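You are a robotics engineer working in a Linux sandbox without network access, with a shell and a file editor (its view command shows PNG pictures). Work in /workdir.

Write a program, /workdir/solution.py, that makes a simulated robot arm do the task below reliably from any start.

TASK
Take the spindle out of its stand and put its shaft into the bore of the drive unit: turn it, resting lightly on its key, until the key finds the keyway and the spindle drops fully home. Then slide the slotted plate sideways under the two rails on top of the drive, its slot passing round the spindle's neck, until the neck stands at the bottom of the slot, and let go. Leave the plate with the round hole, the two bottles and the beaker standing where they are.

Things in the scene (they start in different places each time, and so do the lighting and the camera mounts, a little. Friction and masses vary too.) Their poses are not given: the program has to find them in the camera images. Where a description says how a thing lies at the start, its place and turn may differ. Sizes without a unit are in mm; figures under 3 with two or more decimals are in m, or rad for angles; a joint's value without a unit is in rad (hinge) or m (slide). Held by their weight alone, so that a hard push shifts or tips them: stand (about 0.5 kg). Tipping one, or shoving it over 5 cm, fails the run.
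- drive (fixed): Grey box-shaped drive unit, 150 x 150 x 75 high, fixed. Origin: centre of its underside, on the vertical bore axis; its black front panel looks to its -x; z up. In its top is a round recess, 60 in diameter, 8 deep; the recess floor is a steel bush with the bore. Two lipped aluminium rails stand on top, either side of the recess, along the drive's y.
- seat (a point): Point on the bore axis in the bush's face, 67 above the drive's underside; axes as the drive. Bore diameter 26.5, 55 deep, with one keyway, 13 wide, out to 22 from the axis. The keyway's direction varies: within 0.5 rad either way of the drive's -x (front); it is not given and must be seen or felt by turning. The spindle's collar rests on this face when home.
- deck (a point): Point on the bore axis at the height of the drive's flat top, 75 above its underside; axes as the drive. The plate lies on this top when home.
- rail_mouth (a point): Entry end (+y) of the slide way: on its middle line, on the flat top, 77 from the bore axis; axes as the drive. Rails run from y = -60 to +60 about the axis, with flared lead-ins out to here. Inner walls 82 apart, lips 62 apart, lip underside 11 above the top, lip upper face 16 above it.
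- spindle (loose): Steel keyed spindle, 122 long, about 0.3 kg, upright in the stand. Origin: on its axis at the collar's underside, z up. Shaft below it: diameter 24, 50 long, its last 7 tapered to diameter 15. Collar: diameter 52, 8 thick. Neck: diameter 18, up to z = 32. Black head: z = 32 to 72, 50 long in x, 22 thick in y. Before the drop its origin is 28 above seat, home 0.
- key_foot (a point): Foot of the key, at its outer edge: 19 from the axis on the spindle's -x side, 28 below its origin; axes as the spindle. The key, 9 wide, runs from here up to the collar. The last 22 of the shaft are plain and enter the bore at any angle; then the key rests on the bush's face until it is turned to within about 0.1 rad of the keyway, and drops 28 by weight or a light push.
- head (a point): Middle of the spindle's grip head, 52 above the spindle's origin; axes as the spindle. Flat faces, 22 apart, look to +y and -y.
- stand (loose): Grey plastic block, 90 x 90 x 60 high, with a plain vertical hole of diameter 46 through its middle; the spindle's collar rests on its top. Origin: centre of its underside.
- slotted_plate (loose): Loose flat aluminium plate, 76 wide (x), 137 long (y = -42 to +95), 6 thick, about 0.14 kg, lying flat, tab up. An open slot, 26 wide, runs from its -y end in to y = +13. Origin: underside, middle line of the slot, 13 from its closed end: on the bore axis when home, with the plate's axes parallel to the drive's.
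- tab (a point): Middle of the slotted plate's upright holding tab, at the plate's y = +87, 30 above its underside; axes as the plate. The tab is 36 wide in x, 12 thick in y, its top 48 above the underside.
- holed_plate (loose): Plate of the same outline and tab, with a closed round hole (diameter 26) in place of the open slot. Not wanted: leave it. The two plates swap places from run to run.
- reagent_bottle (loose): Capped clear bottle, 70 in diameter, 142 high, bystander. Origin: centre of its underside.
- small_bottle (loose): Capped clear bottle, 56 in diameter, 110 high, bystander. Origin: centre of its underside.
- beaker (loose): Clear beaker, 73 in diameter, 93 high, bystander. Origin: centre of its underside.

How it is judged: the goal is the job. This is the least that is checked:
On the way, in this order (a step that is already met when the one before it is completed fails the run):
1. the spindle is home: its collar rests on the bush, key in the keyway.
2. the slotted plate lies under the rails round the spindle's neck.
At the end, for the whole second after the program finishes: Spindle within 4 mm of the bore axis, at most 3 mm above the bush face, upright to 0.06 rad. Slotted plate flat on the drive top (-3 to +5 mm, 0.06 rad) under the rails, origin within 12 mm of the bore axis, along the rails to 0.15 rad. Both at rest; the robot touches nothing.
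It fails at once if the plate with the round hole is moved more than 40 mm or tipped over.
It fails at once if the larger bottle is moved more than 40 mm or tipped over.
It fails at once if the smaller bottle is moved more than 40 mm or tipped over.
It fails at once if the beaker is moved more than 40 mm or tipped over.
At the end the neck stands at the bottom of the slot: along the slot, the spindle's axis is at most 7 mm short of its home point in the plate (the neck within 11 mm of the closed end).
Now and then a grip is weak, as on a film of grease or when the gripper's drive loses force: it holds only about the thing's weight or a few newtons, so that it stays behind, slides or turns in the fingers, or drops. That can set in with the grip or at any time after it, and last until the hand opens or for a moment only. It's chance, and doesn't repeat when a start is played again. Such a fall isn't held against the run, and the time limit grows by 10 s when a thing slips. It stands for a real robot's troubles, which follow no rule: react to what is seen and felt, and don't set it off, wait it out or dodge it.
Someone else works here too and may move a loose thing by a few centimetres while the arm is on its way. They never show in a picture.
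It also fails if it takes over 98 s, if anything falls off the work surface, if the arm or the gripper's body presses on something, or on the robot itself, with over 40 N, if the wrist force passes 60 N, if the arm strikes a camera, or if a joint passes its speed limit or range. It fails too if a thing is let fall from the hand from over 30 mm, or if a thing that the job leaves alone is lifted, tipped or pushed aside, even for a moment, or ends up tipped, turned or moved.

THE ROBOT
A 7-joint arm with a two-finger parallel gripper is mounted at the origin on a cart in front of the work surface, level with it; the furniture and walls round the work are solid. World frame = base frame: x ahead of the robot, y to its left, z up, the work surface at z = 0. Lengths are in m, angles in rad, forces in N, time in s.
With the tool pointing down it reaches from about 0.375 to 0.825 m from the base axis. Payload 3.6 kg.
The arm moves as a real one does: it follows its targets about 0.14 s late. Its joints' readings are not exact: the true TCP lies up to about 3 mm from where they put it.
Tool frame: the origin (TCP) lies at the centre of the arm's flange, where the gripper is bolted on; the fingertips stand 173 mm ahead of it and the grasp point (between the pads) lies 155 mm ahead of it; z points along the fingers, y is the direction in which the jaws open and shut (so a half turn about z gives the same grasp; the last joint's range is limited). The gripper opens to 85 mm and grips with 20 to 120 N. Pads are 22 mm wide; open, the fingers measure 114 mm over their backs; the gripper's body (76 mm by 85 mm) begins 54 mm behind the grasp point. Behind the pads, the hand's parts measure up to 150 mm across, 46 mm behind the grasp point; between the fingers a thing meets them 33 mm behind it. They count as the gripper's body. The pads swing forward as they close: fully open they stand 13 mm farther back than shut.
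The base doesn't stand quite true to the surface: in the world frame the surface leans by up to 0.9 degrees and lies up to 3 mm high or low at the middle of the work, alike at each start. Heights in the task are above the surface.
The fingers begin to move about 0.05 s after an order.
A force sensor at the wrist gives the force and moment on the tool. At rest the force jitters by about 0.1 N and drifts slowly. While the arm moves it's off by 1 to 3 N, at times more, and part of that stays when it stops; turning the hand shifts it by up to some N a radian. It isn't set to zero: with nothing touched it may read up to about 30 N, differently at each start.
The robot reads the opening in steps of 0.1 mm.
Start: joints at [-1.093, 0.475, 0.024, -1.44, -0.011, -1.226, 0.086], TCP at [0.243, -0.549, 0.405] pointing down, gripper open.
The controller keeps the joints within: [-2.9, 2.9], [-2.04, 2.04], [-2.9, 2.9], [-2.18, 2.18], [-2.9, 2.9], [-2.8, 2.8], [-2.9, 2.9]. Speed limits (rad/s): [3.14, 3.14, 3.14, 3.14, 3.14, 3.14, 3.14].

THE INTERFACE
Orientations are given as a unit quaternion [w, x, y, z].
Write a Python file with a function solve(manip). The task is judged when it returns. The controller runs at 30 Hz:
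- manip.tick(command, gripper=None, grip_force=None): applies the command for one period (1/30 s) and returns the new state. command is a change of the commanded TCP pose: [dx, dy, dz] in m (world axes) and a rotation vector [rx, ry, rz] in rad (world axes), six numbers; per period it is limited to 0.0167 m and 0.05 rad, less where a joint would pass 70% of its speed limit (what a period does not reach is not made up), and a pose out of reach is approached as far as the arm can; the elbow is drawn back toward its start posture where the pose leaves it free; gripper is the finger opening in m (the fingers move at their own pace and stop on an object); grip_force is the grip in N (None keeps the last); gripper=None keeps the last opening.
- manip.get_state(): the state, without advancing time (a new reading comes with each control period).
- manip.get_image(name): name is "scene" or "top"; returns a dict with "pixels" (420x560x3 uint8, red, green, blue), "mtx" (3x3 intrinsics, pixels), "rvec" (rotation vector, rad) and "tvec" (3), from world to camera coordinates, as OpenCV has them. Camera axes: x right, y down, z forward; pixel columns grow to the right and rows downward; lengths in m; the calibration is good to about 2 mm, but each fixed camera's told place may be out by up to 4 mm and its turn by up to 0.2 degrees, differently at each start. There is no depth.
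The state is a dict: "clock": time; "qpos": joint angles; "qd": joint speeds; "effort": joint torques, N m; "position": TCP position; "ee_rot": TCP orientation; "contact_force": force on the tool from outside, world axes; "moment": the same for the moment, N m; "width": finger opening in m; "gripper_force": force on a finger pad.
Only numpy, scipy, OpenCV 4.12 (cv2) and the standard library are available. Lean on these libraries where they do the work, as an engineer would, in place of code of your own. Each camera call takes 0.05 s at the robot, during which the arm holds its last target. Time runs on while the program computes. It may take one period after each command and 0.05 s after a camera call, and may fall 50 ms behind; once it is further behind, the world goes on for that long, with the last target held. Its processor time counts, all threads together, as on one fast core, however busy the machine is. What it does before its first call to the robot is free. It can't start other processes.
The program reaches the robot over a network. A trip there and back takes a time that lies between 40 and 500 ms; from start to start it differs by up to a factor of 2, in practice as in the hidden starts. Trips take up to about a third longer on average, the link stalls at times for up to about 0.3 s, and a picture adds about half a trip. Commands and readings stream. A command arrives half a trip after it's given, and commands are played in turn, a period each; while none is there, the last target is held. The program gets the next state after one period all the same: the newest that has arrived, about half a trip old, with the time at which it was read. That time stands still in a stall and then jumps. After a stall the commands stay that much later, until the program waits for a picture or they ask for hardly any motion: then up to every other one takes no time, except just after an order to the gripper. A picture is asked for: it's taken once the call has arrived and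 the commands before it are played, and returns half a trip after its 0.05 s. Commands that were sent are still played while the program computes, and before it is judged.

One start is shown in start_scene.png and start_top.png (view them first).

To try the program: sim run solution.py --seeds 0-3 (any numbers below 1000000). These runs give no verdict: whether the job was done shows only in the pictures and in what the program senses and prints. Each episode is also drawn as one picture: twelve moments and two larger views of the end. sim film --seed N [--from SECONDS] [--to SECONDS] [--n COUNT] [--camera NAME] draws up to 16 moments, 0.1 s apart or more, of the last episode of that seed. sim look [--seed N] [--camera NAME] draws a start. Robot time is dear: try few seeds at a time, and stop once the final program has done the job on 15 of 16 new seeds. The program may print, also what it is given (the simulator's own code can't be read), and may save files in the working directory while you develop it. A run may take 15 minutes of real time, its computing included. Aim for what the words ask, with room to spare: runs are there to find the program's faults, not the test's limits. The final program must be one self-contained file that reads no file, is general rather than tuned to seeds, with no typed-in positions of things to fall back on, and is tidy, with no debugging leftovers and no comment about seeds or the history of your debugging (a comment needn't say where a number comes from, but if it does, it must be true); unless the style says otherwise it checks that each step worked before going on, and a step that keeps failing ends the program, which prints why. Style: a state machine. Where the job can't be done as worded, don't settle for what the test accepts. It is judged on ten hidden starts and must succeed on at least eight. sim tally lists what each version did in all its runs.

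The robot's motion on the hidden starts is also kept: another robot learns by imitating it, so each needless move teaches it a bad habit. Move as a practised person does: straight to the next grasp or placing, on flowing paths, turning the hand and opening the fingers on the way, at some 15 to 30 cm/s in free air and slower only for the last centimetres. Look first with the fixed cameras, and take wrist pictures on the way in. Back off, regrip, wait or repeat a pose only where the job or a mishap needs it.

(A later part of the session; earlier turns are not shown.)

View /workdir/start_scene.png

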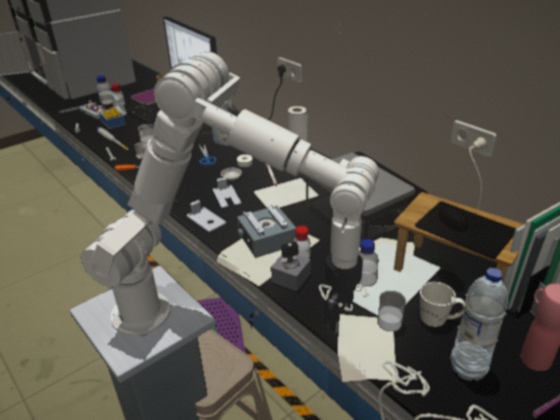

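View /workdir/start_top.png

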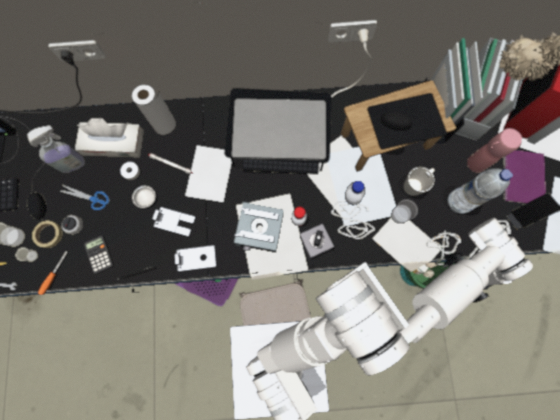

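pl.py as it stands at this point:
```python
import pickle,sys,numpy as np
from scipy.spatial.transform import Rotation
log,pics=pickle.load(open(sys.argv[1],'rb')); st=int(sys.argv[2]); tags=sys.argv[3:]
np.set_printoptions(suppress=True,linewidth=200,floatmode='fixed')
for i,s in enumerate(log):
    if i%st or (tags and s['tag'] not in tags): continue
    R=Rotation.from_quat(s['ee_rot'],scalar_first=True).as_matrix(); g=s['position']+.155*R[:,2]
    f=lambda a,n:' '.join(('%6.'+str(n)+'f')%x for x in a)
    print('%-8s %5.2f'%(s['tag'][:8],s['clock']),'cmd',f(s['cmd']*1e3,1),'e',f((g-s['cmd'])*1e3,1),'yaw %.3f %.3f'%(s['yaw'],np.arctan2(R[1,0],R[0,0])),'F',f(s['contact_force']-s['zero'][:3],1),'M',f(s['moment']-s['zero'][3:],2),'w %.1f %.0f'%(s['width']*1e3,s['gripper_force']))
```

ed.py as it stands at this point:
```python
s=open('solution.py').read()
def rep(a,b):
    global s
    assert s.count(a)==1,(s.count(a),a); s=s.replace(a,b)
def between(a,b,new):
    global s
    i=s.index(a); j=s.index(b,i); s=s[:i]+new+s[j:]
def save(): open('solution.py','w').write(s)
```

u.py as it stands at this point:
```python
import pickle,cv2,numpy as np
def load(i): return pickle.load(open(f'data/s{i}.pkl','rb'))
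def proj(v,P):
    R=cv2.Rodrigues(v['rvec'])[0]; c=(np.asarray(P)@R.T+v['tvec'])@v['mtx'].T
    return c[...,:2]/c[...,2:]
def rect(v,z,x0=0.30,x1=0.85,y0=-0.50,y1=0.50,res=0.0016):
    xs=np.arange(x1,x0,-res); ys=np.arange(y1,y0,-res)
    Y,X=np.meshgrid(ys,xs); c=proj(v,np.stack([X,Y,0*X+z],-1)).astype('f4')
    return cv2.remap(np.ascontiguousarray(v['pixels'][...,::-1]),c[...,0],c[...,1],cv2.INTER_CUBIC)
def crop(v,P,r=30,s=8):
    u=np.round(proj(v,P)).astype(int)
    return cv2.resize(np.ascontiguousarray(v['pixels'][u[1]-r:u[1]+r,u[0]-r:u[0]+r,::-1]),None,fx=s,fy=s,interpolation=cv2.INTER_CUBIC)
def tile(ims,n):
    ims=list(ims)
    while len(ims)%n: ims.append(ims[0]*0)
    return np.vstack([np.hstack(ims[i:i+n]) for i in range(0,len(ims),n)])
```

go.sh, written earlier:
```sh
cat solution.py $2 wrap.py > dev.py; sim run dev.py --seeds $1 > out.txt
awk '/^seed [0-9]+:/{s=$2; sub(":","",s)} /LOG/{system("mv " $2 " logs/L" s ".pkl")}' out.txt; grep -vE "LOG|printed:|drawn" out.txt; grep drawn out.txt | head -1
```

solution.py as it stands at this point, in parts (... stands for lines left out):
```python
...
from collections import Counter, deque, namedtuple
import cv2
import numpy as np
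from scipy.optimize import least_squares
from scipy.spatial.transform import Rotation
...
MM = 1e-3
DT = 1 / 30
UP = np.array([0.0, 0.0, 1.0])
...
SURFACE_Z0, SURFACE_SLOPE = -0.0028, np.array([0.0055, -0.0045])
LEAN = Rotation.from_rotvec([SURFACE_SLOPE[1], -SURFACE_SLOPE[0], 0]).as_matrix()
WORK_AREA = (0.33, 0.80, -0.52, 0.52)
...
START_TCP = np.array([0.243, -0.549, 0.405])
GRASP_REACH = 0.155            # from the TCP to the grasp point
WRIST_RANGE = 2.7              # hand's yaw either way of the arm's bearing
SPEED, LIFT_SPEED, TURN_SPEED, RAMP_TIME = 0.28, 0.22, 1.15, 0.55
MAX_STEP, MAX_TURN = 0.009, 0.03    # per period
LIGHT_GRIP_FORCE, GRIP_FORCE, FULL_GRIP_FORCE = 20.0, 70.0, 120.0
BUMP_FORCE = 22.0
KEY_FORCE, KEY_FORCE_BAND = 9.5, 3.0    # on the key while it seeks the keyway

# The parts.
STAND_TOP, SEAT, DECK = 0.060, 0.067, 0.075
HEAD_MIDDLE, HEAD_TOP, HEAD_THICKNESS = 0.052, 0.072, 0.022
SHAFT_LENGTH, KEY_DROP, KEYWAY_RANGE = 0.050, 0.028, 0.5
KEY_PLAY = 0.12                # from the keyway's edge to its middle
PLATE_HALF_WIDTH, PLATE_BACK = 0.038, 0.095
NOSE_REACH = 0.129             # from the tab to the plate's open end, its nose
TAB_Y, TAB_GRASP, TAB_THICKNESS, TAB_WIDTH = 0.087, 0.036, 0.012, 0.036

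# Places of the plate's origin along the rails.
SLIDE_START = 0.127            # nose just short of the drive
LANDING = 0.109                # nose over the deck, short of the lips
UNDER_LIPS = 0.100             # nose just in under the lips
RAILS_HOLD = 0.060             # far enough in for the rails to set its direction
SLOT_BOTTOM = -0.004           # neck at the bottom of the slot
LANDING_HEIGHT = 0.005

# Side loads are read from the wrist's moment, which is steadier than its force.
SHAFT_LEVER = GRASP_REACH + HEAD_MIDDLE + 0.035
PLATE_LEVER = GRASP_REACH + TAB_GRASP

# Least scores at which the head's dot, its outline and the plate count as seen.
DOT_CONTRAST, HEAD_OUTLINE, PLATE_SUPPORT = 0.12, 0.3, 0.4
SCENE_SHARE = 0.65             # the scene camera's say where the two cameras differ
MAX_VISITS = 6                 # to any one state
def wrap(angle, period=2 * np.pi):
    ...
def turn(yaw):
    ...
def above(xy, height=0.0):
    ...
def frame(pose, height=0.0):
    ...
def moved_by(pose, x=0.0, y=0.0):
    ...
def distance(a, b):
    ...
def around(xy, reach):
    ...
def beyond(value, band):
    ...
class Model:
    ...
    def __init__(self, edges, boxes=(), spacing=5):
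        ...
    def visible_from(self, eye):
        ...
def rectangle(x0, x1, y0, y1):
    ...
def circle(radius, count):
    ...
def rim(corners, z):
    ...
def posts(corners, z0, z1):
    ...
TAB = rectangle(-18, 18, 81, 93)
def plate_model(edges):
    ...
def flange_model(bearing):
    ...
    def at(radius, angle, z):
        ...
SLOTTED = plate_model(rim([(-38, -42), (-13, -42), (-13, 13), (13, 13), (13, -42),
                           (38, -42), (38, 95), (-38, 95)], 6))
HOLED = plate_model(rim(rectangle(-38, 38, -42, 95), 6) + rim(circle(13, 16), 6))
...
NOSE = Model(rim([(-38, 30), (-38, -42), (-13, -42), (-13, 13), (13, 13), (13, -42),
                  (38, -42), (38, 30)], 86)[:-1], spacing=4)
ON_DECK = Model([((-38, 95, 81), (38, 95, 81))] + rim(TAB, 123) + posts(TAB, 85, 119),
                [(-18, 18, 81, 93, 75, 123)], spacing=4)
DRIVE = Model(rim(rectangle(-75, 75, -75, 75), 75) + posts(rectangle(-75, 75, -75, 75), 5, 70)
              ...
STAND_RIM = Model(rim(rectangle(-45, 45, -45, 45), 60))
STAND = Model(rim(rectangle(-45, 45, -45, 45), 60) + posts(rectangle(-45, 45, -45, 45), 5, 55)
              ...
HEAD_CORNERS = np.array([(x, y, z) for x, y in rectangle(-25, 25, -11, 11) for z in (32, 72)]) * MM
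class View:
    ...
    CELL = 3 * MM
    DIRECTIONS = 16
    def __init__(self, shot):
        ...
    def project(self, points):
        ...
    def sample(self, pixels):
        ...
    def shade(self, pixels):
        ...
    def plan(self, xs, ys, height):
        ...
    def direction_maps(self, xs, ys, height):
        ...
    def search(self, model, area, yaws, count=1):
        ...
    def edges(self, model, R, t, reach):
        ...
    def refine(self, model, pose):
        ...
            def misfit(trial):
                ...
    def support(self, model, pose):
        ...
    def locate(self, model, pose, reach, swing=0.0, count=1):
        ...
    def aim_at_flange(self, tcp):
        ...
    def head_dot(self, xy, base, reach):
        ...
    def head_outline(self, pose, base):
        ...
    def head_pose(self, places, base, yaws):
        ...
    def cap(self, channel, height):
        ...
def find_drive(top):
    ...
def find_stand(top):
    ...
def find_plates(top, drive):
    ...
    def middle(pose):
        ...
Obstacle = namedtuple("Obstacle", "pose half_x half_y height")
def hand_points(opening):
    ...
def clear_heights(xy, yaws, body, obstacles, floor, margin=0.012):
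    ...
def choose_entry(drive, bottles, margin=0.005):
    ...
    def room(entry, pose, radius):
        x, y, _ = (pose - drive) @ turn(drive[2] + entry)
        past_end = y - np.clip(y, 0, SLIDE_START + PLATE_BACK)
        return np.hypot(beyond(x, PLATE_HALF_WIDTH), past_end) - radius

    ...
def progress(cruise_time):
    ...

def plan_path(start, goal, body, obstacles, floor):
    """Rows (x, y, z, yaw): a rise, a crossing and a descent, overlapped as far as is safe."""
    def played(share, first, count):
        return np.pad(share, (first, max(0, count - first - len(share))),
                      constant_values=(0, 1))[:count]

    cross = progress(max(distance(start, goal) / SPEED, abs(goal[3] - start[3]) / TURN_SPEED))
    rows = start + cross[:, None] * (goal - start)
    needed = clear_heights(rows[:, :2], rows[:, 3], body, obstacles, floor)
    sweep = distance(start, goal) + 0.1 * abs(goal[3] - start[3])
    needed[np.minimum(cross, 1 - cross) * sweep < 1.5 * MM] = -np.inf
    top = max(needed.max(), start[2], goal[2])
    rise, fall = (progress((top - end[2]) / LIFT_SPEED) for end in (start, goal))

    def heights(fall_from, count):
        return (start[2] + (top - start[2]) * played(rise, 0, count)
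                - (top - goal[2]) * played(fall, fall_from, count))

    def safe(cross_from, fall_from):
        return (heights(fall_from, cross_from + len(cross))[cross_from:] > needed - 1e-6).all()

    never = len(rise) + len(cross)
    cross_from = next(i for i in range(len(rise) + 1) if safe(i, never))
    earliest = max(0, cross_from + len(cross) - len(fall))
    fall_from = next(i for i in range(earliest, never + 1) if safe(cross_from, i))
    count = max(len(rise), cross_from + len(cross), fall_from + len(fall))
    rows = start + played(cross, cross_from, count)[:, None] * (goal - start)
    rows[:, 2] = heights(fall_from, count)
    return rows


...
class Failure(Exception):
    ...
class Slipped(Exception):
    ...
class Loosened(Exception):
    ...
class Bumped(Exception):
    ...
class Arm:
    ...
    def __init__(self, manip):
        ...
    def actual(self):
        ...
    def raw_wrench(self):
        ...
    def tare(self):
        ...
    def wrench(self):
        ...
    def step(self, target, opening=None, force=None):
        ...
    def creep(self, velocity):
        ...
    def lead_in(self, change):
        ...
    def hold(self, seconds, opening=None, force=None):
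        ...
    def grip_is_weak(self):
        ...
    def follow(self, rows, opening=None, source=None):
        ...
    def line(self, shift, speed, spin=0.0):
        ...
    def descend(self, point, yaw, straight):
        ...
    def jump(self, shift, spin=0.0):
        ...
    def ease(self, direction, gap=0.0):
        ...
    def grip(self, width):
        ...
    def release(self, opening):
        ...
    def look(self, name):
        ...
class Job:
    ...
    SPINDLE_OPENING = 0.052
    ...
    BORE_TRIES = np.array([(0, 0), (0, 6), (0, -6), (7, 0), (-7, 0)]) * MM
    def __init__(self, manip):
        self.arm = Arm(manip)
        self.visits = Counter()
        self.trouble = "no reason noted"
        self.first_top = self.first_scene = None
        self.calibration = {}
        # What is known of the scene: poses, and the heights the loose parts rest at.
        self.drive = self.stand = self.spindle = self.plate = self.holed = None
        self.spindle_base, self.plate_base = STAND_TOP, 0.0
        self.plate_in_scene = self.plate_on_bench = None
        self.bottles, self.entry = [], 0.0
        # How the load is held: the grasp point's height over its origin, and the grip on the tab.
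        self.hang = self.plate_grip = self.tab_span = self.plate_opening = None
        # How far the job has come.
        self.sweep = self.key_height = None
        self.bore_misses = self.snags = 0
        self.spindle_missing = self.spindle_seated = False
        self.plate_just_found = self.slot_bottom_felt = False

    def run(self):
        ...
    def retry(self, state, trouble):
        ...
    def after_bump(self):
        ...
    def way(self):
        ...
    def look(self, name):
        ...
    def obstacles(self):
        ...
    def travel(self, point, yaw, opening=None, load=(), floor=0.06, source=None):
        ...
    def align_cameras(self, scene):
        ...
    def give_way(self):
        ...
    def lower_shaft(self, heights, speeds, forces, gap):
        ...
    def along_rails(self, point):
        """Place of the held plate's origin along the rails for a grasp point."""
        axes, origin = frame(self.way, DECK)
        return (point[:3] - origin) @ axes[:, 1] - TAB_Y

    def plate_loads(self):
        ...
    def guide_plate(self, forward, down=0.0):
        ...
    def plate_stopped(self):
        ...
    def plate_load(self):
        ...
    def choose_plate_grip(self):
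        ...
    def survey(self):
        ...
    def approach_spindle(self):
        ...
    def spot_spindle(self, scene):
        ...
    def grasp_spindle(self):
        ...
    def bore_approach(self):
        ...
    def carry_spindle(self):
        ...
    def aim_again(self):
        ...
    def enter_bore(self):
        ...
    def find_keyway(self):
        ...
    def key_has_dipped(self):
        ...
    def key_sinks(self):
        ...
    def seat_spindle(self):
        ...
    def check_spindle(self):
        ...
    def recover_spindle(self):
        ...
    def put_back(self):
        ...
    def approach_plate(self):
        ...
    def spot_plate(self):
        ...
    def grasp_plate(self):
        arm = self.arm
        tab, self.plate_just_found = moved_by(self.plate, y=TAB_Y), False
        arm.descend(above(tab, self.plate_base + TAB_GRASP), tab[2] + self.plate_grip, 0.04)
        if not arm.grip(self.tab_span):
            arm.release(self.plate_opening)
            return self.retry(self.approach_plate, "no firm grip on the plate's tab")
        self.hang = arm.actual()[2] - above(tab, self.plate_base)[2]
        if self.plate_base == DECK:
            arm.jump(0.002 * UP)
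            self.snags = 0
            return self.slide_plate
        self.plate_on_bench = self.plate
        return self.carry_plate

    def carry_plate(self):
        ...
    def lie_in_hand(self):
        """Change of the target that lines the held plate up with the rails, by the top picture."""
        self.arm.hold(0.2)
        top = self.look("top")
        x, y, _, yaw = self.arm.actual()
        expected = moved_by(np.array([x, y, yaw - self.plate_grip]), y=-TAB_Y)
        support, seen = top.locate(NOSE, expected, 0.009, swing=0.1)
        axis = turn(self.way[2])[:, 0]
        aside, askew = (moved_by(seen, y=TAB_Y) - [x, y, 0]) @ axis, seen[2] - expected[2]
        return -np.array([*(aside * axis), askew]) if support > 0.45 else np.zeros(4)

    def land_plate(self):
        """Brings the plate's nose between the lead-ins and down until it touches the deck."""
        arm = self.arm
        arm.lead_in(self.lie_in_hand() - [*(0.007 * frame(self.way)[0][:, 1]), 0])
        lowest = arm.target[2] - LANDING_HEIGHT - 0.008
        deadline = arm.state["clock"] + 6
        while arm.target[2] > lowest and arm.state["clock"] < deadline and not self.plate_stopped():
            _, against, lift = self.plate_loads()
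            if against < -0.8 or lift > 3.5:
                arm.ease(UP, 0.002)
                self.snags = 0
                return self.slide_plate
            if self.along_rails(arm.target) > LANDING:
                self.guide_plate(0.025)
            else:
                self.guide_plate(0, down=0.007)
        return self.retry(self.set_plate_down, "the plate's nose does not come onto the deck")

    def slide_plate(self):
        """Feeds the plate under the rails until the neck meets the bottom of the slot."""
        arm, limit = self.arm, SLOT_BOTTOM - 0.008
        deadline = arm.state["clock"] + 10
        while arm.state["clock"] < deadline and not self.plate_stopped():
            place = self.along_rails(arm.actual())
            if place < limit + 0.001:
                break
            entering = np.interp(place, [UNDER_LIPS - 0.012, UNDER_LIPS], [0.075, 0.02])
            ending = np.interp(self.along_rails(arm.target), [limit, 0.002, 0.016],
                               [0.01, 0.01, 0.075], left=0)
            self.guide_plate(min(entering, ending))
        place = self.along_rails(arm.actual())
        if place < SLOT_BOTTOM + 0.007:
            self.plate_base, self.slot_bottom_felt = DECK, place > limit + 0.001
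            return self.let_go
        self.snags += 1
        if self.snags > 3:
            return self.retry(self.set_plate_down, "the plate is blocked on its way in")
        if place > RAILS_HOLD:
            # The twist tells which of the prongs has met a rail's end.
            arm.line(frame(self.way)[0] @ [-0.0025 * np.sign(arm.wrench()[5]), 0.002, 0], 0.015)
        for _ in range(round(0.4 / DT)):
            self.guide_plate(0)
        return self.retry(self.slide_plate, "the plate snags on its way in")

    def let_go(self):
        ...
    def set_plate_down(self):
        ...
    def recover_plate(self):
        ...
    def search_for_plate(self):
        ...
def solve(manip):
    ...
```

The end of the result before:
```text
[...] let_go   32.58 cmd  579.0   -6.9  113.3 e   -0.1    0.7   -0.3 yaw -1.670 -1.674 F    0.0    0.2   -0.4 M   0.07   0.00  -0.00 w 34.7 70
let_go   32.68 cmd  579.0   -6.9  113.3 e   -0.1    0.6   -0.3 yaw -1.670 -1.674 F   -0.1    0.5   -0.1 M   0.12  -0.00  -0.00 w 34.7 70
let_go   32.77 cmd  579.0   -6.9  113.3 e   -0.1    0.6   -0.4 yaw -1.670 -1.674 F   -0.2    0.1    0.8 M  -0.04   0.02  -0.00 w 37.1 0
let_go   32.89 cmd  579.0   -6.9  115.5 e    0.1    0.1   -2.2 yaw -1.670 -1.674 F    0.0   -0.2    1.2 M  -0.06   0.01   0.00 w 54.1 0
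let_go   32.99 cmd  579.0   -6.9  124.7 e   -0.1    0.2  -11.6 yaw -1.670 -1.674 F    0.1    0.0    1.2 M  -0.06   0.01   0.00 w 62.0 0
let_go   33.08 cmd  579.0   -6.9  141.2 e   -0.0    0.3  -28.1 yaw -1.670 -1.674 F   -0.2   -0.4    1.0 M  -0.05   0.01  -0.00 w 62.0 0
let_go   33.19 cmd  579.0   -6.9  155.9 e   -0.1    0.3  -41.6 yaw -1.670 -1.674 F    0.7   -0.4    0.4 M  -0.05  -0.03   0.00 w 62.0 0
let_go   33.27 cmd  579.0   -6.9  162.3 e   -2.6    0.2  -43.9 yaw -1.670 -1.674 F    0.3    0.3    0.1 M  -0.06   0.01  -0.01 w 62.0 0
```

```bash
cd /workdir && python - <<'EOF'
import pickle,numpy as np
np.set_printoptions(precision=3,suppress=True,linewidth=180)
log,pics=pickle.load(open('logs/L108.pkl','rb'))
for p in pics:
    if p[3] in('approach_plate','land_plate'): print(p[0],p[2]['clock'],p[2]['qpos'],{k:p[4][k] for k in('plate','plate_grip','holed','drive')})
EOF
python pl.py logs/L108.pkl 12 approach_plate | cut -c1-90
```

```text
scene 17.8083 [ 0.109  0.466  0.338 -1.907 -0.221 -0.797 -2.136] {'plate': array([0.546, 0.217, 2.702]), 'plate_grip': array(0.), 'holed': array([0.537, 0.41 , 0.469]), 'drive': array([ 0.571, -0.081, -0.088])}
scene 20.3917 [ 0.413  0.51  -0.108 -1.845  0.066 -0.786 -0.861] {'plate': array([0.534, 0.2  , 2.709]), 'plate_grip': array(-1.571), 'holed': array([0.537, 0.41 , 0.469]), 'drive': array([ 0.571, -0.081, -0.088])}
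top 26.1167 [ 0.525  0.716 -0.371 -1.498  0.282 -0.98   1.742] {'plate': array([0.534, 0.2  , 2.709]), 'plate_grip': array(-1.571), 'holed': array([0.537, 0.41 , 0.469]), 'drive': array([ 0.571, -0.081, -0.088])}
approach 14.54 cmd  569.8  -82.3  137.4 e   -0.6    0.3  -17.0 yaw 0.279 0.273 F   -0.4   
approach 14.93 cmd  569.2  -80.1  169.7 e   -0.4   -1.8  -36.2 yaw 0.303 0.275 F    0.1   
approach 15.34 cmd  559.8  -46.1  169.7 e    9.5  -34.1   -0.6 yaw 0.677 0.303 F   -0.1   
approach 15.71 cmd  548.3   -4.7  169.7 e   14.1  -45.8    0.9 yaw 1.131 0.625 F   -0.4   
approach 16.12 cmd  536.9   36.7  169.7 e   13.7  -44.0    1.0 yaw 1.585 1.098 F   -0.9   
approach 16.53 cmd  525.4   78.1  169.7 e   13.5  -43.0    1.0 yaw 2.040 1.562 F   -0.3   
approach 16.94 cmd  514.0  119.4  138.1 e   13.1  -44.3   32.5 yaw 2.493 2.021 F   -0.4   
approach 17.33 cmd  508.7  138.4  100.4 e    8.4  -22.9   43.9 yaw 2.702 2.463 F    0.6   
approach 18.20 cmd  507.6  136.9  133.7 e    1.1   -0.8  -33.5 yaw 2.562 2.693 F    0.3   
approach 18.61 cmd  504.3  131.9  139.4 e    2.4    3.7   -5.5 yaw 2.111 2.480 F   -0.2   
approach 19.01 cmd  500.9  126.9  139.4 e    1.6    7.4    0.5 yaw 1.653 2.033 F    0.2   
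approach 19.41 cmd  497.7  122.1  139.4 e    1.5    5.8    0.6 yaw 1.220 1.573 F   -0.7   
approach 19.81 cmd  497.1  121.2  119.9 e   -0.7    2.6   20.0 yaw 1.138 1.186 F   -1.3
```

```bash
cd /workdir && python - <<'EOF'
from ed import *
rep("""    cross = progress(max(distance(start, goal) / SPEED, abs(goal[3] - start[3]) / TURN_SPEED))
""","""    spin = goal[3] - start[3]
    wrist_spin = spin - (np.arctan2(goal[1], goal[0]) - np.arctan2(start[1], start[0]))
    cross = progress(max(distance(start, goal) / SPEED, max(abs(spin), abs(wrist_spin)) / TURN_SPEED))
""")
rep("sweep = distance(start, goal) + 0.1 * abs(goal[3] - start[3])","sweep = distance(start, goal) + 0.1 * abs(spin)")
rep("PLATE_HALF_WIDTH, PLATE_BACK = 0.038, 0.095\n","PLATE_HALF_WIDTH = 0.038\n")
rep("np.clip(y, 0, SLIDE_START + PLATE_BACK)","np.clip(y, 0, SLIDE_ROOM)")
rep("LANDING_HEIGHT = 0.005\n","LANDING_HEIGHT = 0.005\nSLIDE_ROOM = 0.250             # from the bore axis, for the plate and the fingers behind it\n")
rep("return (point[:3] - origin) @ axes[:, 1] - TAB_Y","return (point[:3] - origin) @ axes[:, 1] + self.tab_offset - TAB_Y")
rep("        self.hang = self.plate_grip = self.tab_span = self.plate_opening = None\n","        self.hang = self.plate_grip = self.tab_span = self.plate_opening = None\n        self.tab_offset = 0.0\n")
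rep("""        self.hang = arm.actual()[2] - above(tab, self.plate_base)[2]
""","""        self.hang, self.tab_offset = arm.actual()[2] - above(tab, self.plate_base)[2], 0.0
""")
between("        axis = turn(self.way[2])[:, 0]","    def land_plate","""        if support < 0.45:
            return np.zeros(4)
        axes = turn(self.way[2])
        aside, along, _ = (moved_by(seen, y=TAB_Y) - [x, y, 0]) @ axes
        if self.tab_span == TAB_WIDTH:    # only this grip leaves the tab free along the rails
            self.tab_offset = along
        return -np.array([*(aside * axes[:, 0]), seen[2] - expected[2]])

""")
rep("arm, limit = self.arm, SLOT_BOTTOM - 0.008","arm, limit = self.arm, SLOT_BOTTOM - 0.014")
save()
EOF
cat >> x6.py <<'EOF'
_lg=Job.let_go
def let_go(self):
    print('end place',self.along_rails(self.arm.actual()),'offset',self.tab_offset); return _lg(self)
Job.let_go=let_go
EOF
bash go.sh 108 x6.py
```

```text
seed 108: ran (35.93 s, 0.29 s of it while the program computed)
  peaks (forces smoothed over 0.04 s; joint_speed as a share of its limit): {'wrist_N': 14.68, 'joint_speed': 0.33}; upsets: ['slotted_plate was moved 27 mm at 16.3 s']
    mouth [-0.0043  0.0004 -0.      0.0418]
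    end place -0.006208724008786984 offset 0.007563908328626472
    Done: the spindle is home and the plate is locked round its neck.
    approach_spindle@0.9(4N) grasp_spindle@3.2(7N) carry_spindle@4.8(7N) enter_bore@7.3(7N) find_keyway@10.1(18N) seat_spindle@12.3(13N) approach_plate@14.3(13N) grasp_plate@20.5(3N) carry_plate@22.0(17N) land_plate@25.6(3N) slide_plate@28.6(7N) let_go@32.9(9N)
1 run
seed 108 drawn, picture: /workdir/pics/film_71_108.png
```

```bash
cd /workdir && awk 'length>105{print FNR": "length}' solution.py; sim run solution.py --seeds 110-115 | grep -v printed; sim tally | tail -1
```

```text
seed 110: ran (29.76 s, 0.32 s of it while the program computed)
  peaks (forces smoothed over 0.04 s; joint_speed as a share of its limit): {'wrist_N': 13.03, 'joint_speed': 0.4}
    Done: the spindle is home and the plate is locked round its neck.
seed 111: ran (31.28 s, 0.34 s of it while the program computed)
  peaks (forces smoothed over 0.04 s; joint_speed as a share of its limit): {'wrist_N': 10.56, 'joint_speed': 0.25}
    5.5 s: the grip has gone weak; going to put_back
    Done: the spindle is home and the plate is locked round its neck.
seed 112: ran (31.88 s, 0.31 s of it while the program computed)
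  peaks (forces smoothed over 0.04 s; joint_speed as a share of its limit): {'wrist_N': 14.35, 'joint_speed': 0.28}
    Done: the spindle is home and the plate is locked round its neck.
seed 113: ran (30.52 s, 0.34 s of it while the program computed)
  peaks (forces smoothed over 0.04 s; joint_speed as a share of its limit): {'wrist_N': 12.23, 'joint_speed': 0.28}
    Done: the spindle is home and the plate is locked round its neck.
seed 114: ran (30.99 s, 0.3 s of it while the program computed)
  peaks (forces smoothed over 0.04 s; joint_speed as a share of its limit): {'wrist_N': 11.6, 'joint_speed': 0.25}
    Done: the spindle is home and the plate is locked round its neck.
seed 115: ran (30.6 s, 0.28 s of it while the program computed)
  peaks (forces smoothed over 0.04 s; joint_speed as a share of its limit): {'wrist_N': 15.15, 'joint_speed': 0.31}
    16.4 s: the grip has gone weak; going to put_back
    Done: the spindle is home and the plate is locked round its neck.
seed 110 drawn, picture: /workdir/pics/film_77_110.png
seed 111 drawn, picture: /workdir/pics/film_77_111.png
seed 112 drawn, picture: /workdir/pics/film_77_112.png
seed 113 drawn, picture: /workdir/pics/film_77_113.png
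seed 114 drawn, picture: /workdir/pics/film_77_114.png
seed 115 drawn, picture: /workdir/pics/film_77_115.png
6 run
version 22, solution.py as it stands: 6 runs, on seeds 110-115; peak wrist force 15 N, highest fall 0 mm, largest shift of a thing to be left alone 0 mm
```

```bash
cd /workdir && sim run solution.py --seeds 116-120 | grep -v printed; sim tally | tail -1
```

```text
seed 116: ran (30.88 s, 0.34 s of it while the program computed)
  peaks (forces smoothed over 0.04 s; joint_speed as a share of its limit): {'wrist_N': 15.04, 'joint_speed': 0.31}
    A bottle stands before the rails' mouth: the plate goes in from their other end.
    Done: the spindle is home and the plate is locked round its neck.
seed 117: ran (29.38 s, 0.34 s of it while the program computed)
  peaks (forces smoothed over 0.04 s; joint_speed as a share of its limit): {'wrist_N': 14.24, 'joint_speed': 0.34}; upsets: ['slotted_plate was moved 29 mm at 14.9 s']
    Done: the spindle is home and the plate is locked round its neck.
seed 118: ran (29.05 s, 0.38 s of it while the program computed)
  peaks (forces smoothed over 0.04 s; joint_speed as a share of its limit): {'wrist_N': 12.72, 'joint_speed': 0.39}; upsets: ['slotted_plate was moved 15 mm at 14.8 s']
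    Done: the spindle is home and the plate is locked round its neck.
seed 119: ran (34.55 s, 0.35 s of it while the program computed)
  peaks (forces smoothed over 0.04 s; joint_speed as a share of its limit): {'wrist_N': 15.34, 'joint_speed': 0.32}; upsets: ['slotted_plate was moved 27 mm at 19.5 s']
    Done: the spindle is home and the plate is locked round its neck.
seed 120: ran (37.59 s, 0.33 s of it while the program computed)
  peaks (forces smoothed over 0.04 s; joint_speed as a share of its limit): {'wrist_N': 27.85, 'joint_speed': 0.32}
    5.8 s: the grip has gone weak; going to put_back
    8.3 s: the hand met something on its way; going to approach_spindle
    Done: the spindle is home and the plate is locked round its neck.
seed 116 drawn, picture: /workdir/pics/film_82_116.png
seed 117 drawn, picture: /workdir/pics/film_82_117.png
seed 118 drawn, picture: /workdir/pics/film_82_118.png
seed 119 drawn, picture: /workdir/pics/film_82_119.png
seed 120 drawn, picture: /workdir/pics/film_82_120.png
5 run
version 22, solution.py as it stands: 11 runs, on seeds 110-120; peak wrist force 28 N, highest fall 0 mm, largest shift of a thing to be left alone 0 mm
```

```bash
cd /workdir && sim run solution.py --seeds 121-125 | grep -v printed; sim tally | tail -1; sim film --seed 120 --from 5 --to 11 --n 12 --camera scene
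```

View /workdir/pics/film_82_116.png

```text
seed 121: ran (32.87 s, 0.35 s of it while the program computed)
  peaks (forces smoothed over 0.04 s; joint_speed as a share of its limit): {'wrist_N': 10.62, 'joint_speed': 0.34}; upsets: ['slotted_plate was moved 15 mm at 15.9 s']
    18.6 s: the grip has gone weak; going to put_back
    Done: the spindle is home and the plate is locked round its neck.
seed 122: ran (28.1 s, 0.32 s of it while the program computed)
  peaks (forces smoothed over 0.04 s; joint_speed as a share of its limit): {'wrist_N': 10.55, 'joint_speed': 0.29}; upsets: ['slotted_plate was moved 25 mm at 13.7 s']
    Done: the spindle is home and the plate is locked round its neck.
seed 123: ran (30.02 s, 0.33 s of it while the program computed)
  peaks (forces smoothed over 0.04 s; joint_speed as a share of its limit): {'wrist_N': 17.5, 'joint_speed': 0.28}; upsets: ['slotted_plate was moved 18 mm at 15.5 s']
    Done: the spindle is home and the plate is locked round its neck.
seed 124: ran (32.27 s, 0.31 s of it while the program computed)
  peaks (forces smoothed over 0.04 s; joint_speed as a share of its limit): {'wrist_N': 13.31, 'joint_speed': 0.33}
    Done: the spindle is home and the plate is locked round its neck.
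seed 125: ran (41.08 s, 0.34 s of it while the program computed)
  peaks (forces smoothed over 0.04 s; joint_speed as a share of its limit): {'wrist_N': 27.41, 'joint_speed': 0.35}; upsets: ['slotted_plate was moved 32 mm at 7.8 s']
    20.3 s: the grip has gone weak; going to put_back
    23.0 s: the hand met something on its way; going to approach_plate
    Done: the spindle is home and the plate is locked round its neck.
seed 121 drawn, picture: /workdir/pics/film_87_121.png
seed 122 drawn, picture: /workdir/pics/film_87_122.png
seed 123 drawn, picture: /workdir/pics/film_87_123.png
seed 124 drawn, picture: /workdir/pics/film_87_124.png
seed 125 drawn, picture: /workdir/pics/film_87_125.png
5 run
version 22, solution.py as it stands: 16 runs, on seeds 110-125; peak wrist force 28 N, highest fall 0 mm, largest shift of a thing to be left alone 0 mm
picture: /workdir/pics/part_9_120.png
```

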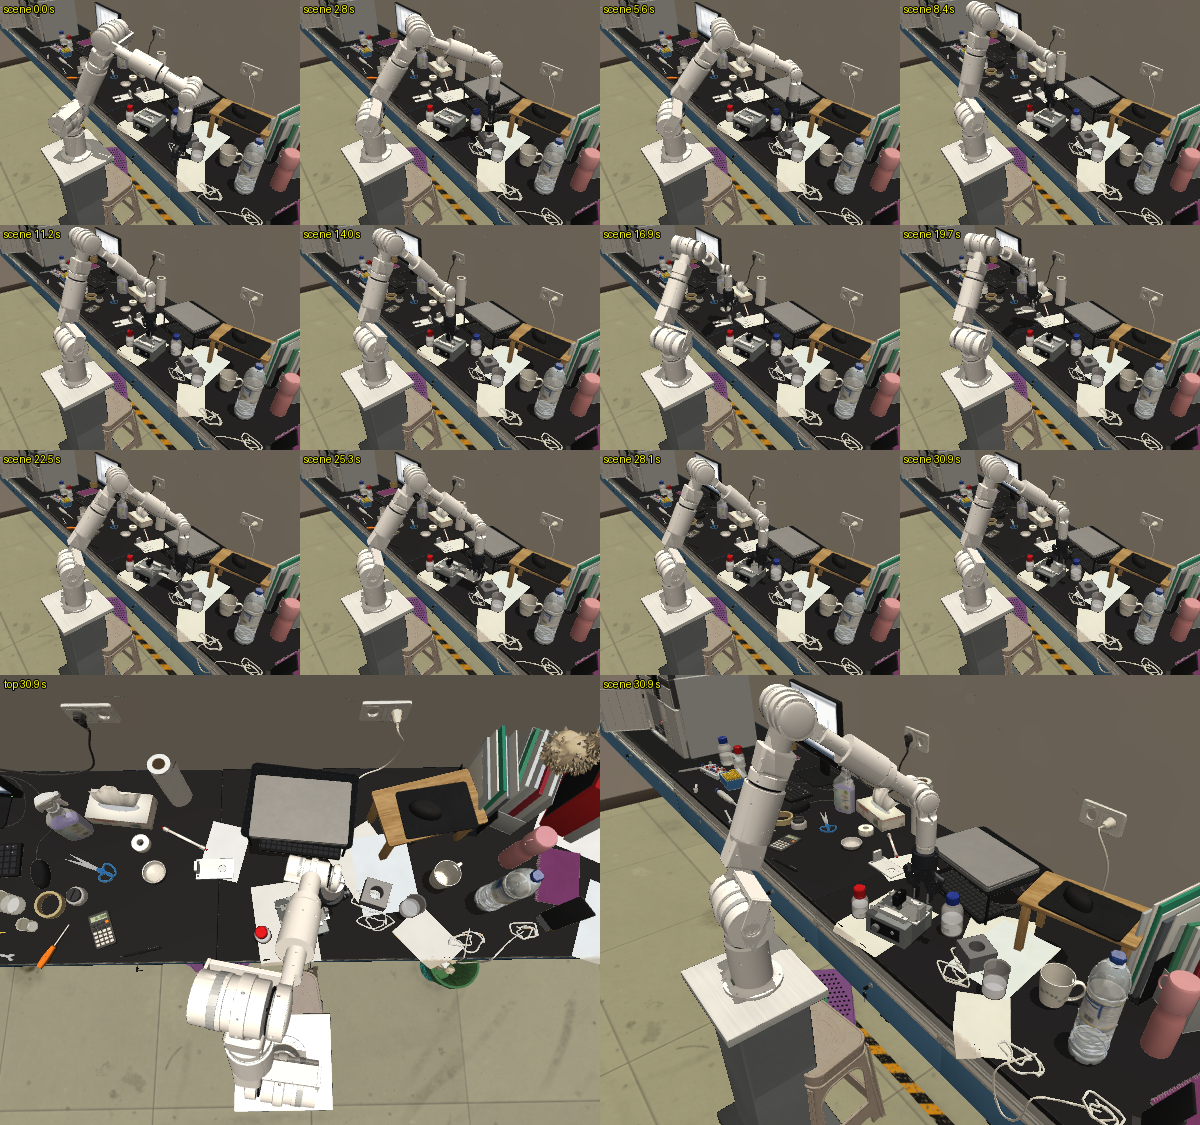

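```bash
cd /workdir && python - <<'EOF'
import cv2,glob,numpy as np
from u import tile
ims=[]
for k in range(110,126):
    im=cv2.imread(sorted(glob.glob(f'pics/film_*_{k}.png'))[-1])
    c=cv2.resize(im[830:1020,790:1040],None,fx=1.9,fy=1.9,interpolation=cv2.INTER_CUBIC); cv2.putText(c,str(k),(5,20),0,.7,(0,255,255),2); ims.append(c)
cv2.imwrite('v.png',tile(ims,4))
EOF
sim film --seed 125 --from 19.5 --to 26 --n 12 --camera scene
```

View /workdir/v.png

View /workdir/pics/part_9_120.png

```text
picture: /workdir/pics/part_10_125.png
```

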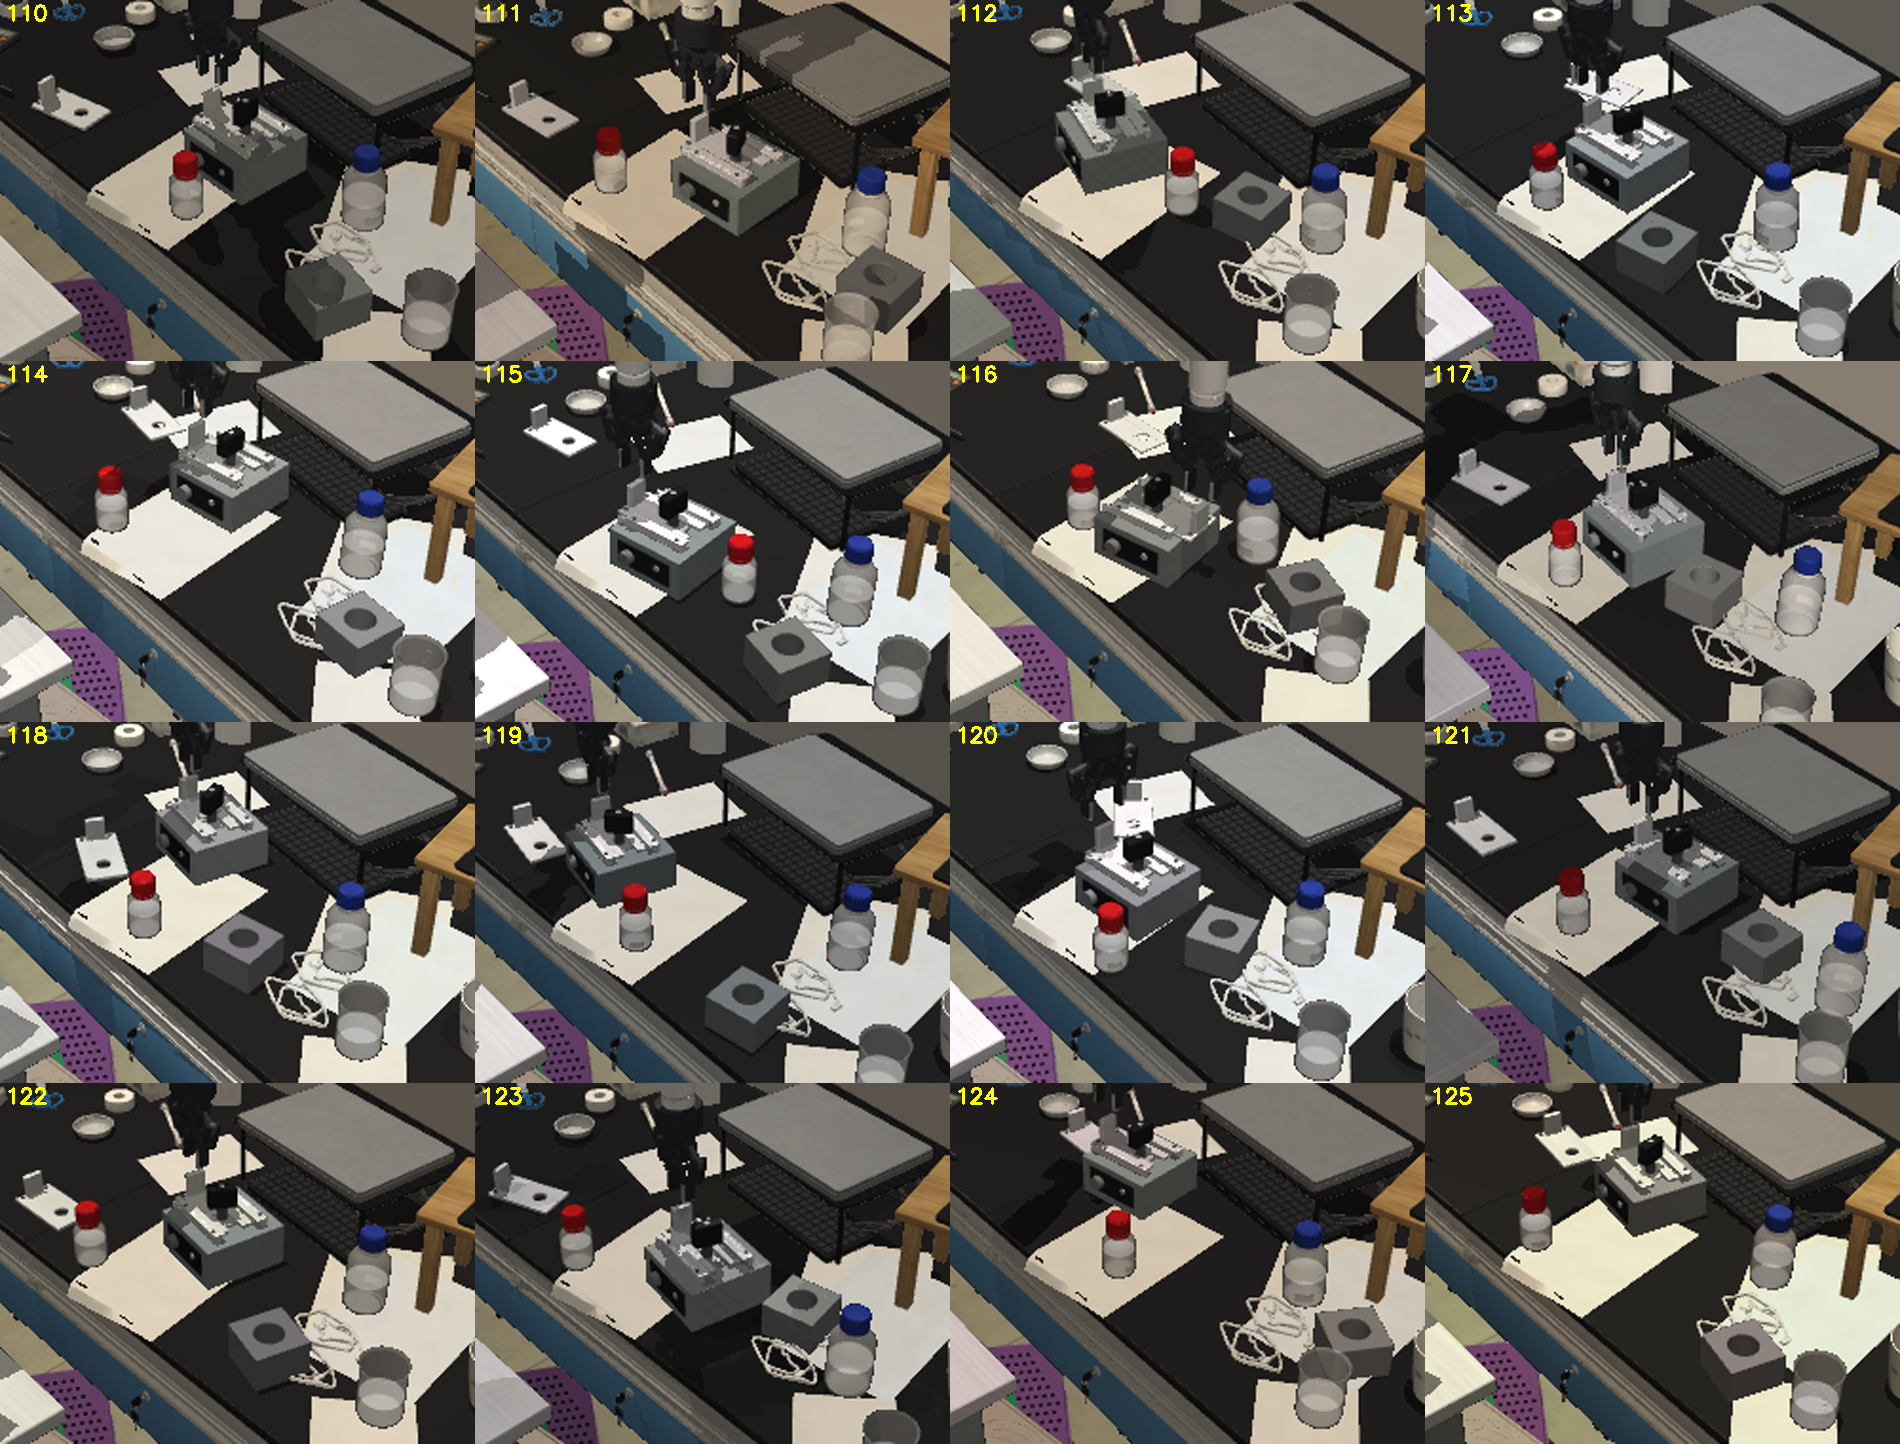

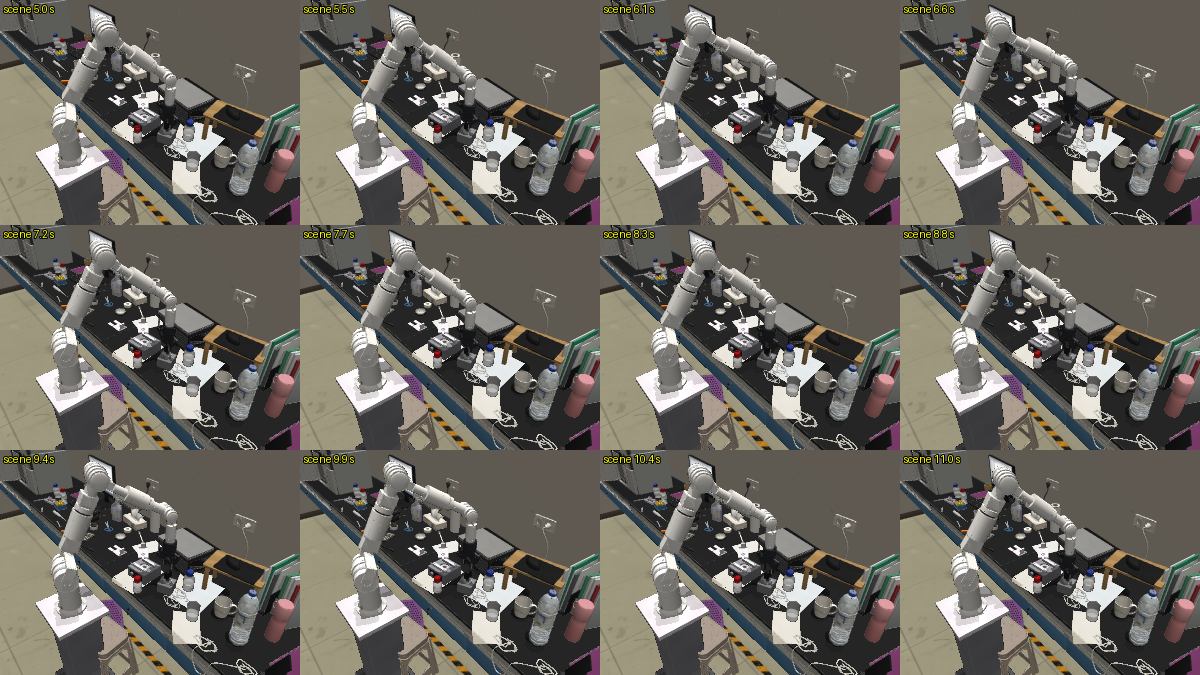

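```bash
cd /workdir && grep -nE "print\(|open\(|^import|^from|seed|debug|TODO" solution.py; wc -l solution.py; sim tally | tail -6
```

```text
7:from collections import Counter, deque, namedtuple
9:import cv2
10:import numpy as np
11:from scipy.optimize import least_squares
12:from scipy.spatial.transform import Rotation
651:        print(f"{self.arm.state['clock']:.1f} s: {trouble}; going to {state.__name__}")
810:            print("A bottle stands before the rails' mouth: the plate goes in from their other end.")
1137:        print("Done: the spindle is home and the plate is locked round its neck.")
1139:        print(f"Stopped: {reason}")
1139 solution.py
version 17, solution.py: 4 runs, on seeds 100-103; peak wrist force 25 N, highest fall 6 mm, largest shift of a thing to be left alone 84 mm
version 18, dev.py: 1 runs, on seeds 103; peak wrist force 14 N, highest fall 0 mm, largest shift of a thing to be left alone 0 mm
version 19, solution.py: 6 runs, on seeds 104-109; peak wrist force 20 N, highest fall 0 mm, largest shift of a thing to be left alone 0 mm
version 20, dev.py: 1 runs, on seeds 108; peak wrist force 14 N, highest fall 0 mm, largest shift of a thing to be left alone 0 mm
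version 21, dev.py: 1 runs, on seeds 108; peak wrist force 15 N, highest fall 0 mm, largest shift of a thing to be left alone 0 mm
version 22, solution.py as it stands: 16 runs, on seeds 110-125; peak wrist force 28 N, highest fall 0 mm, largest shift of a thing to be left alone 0 mm
```

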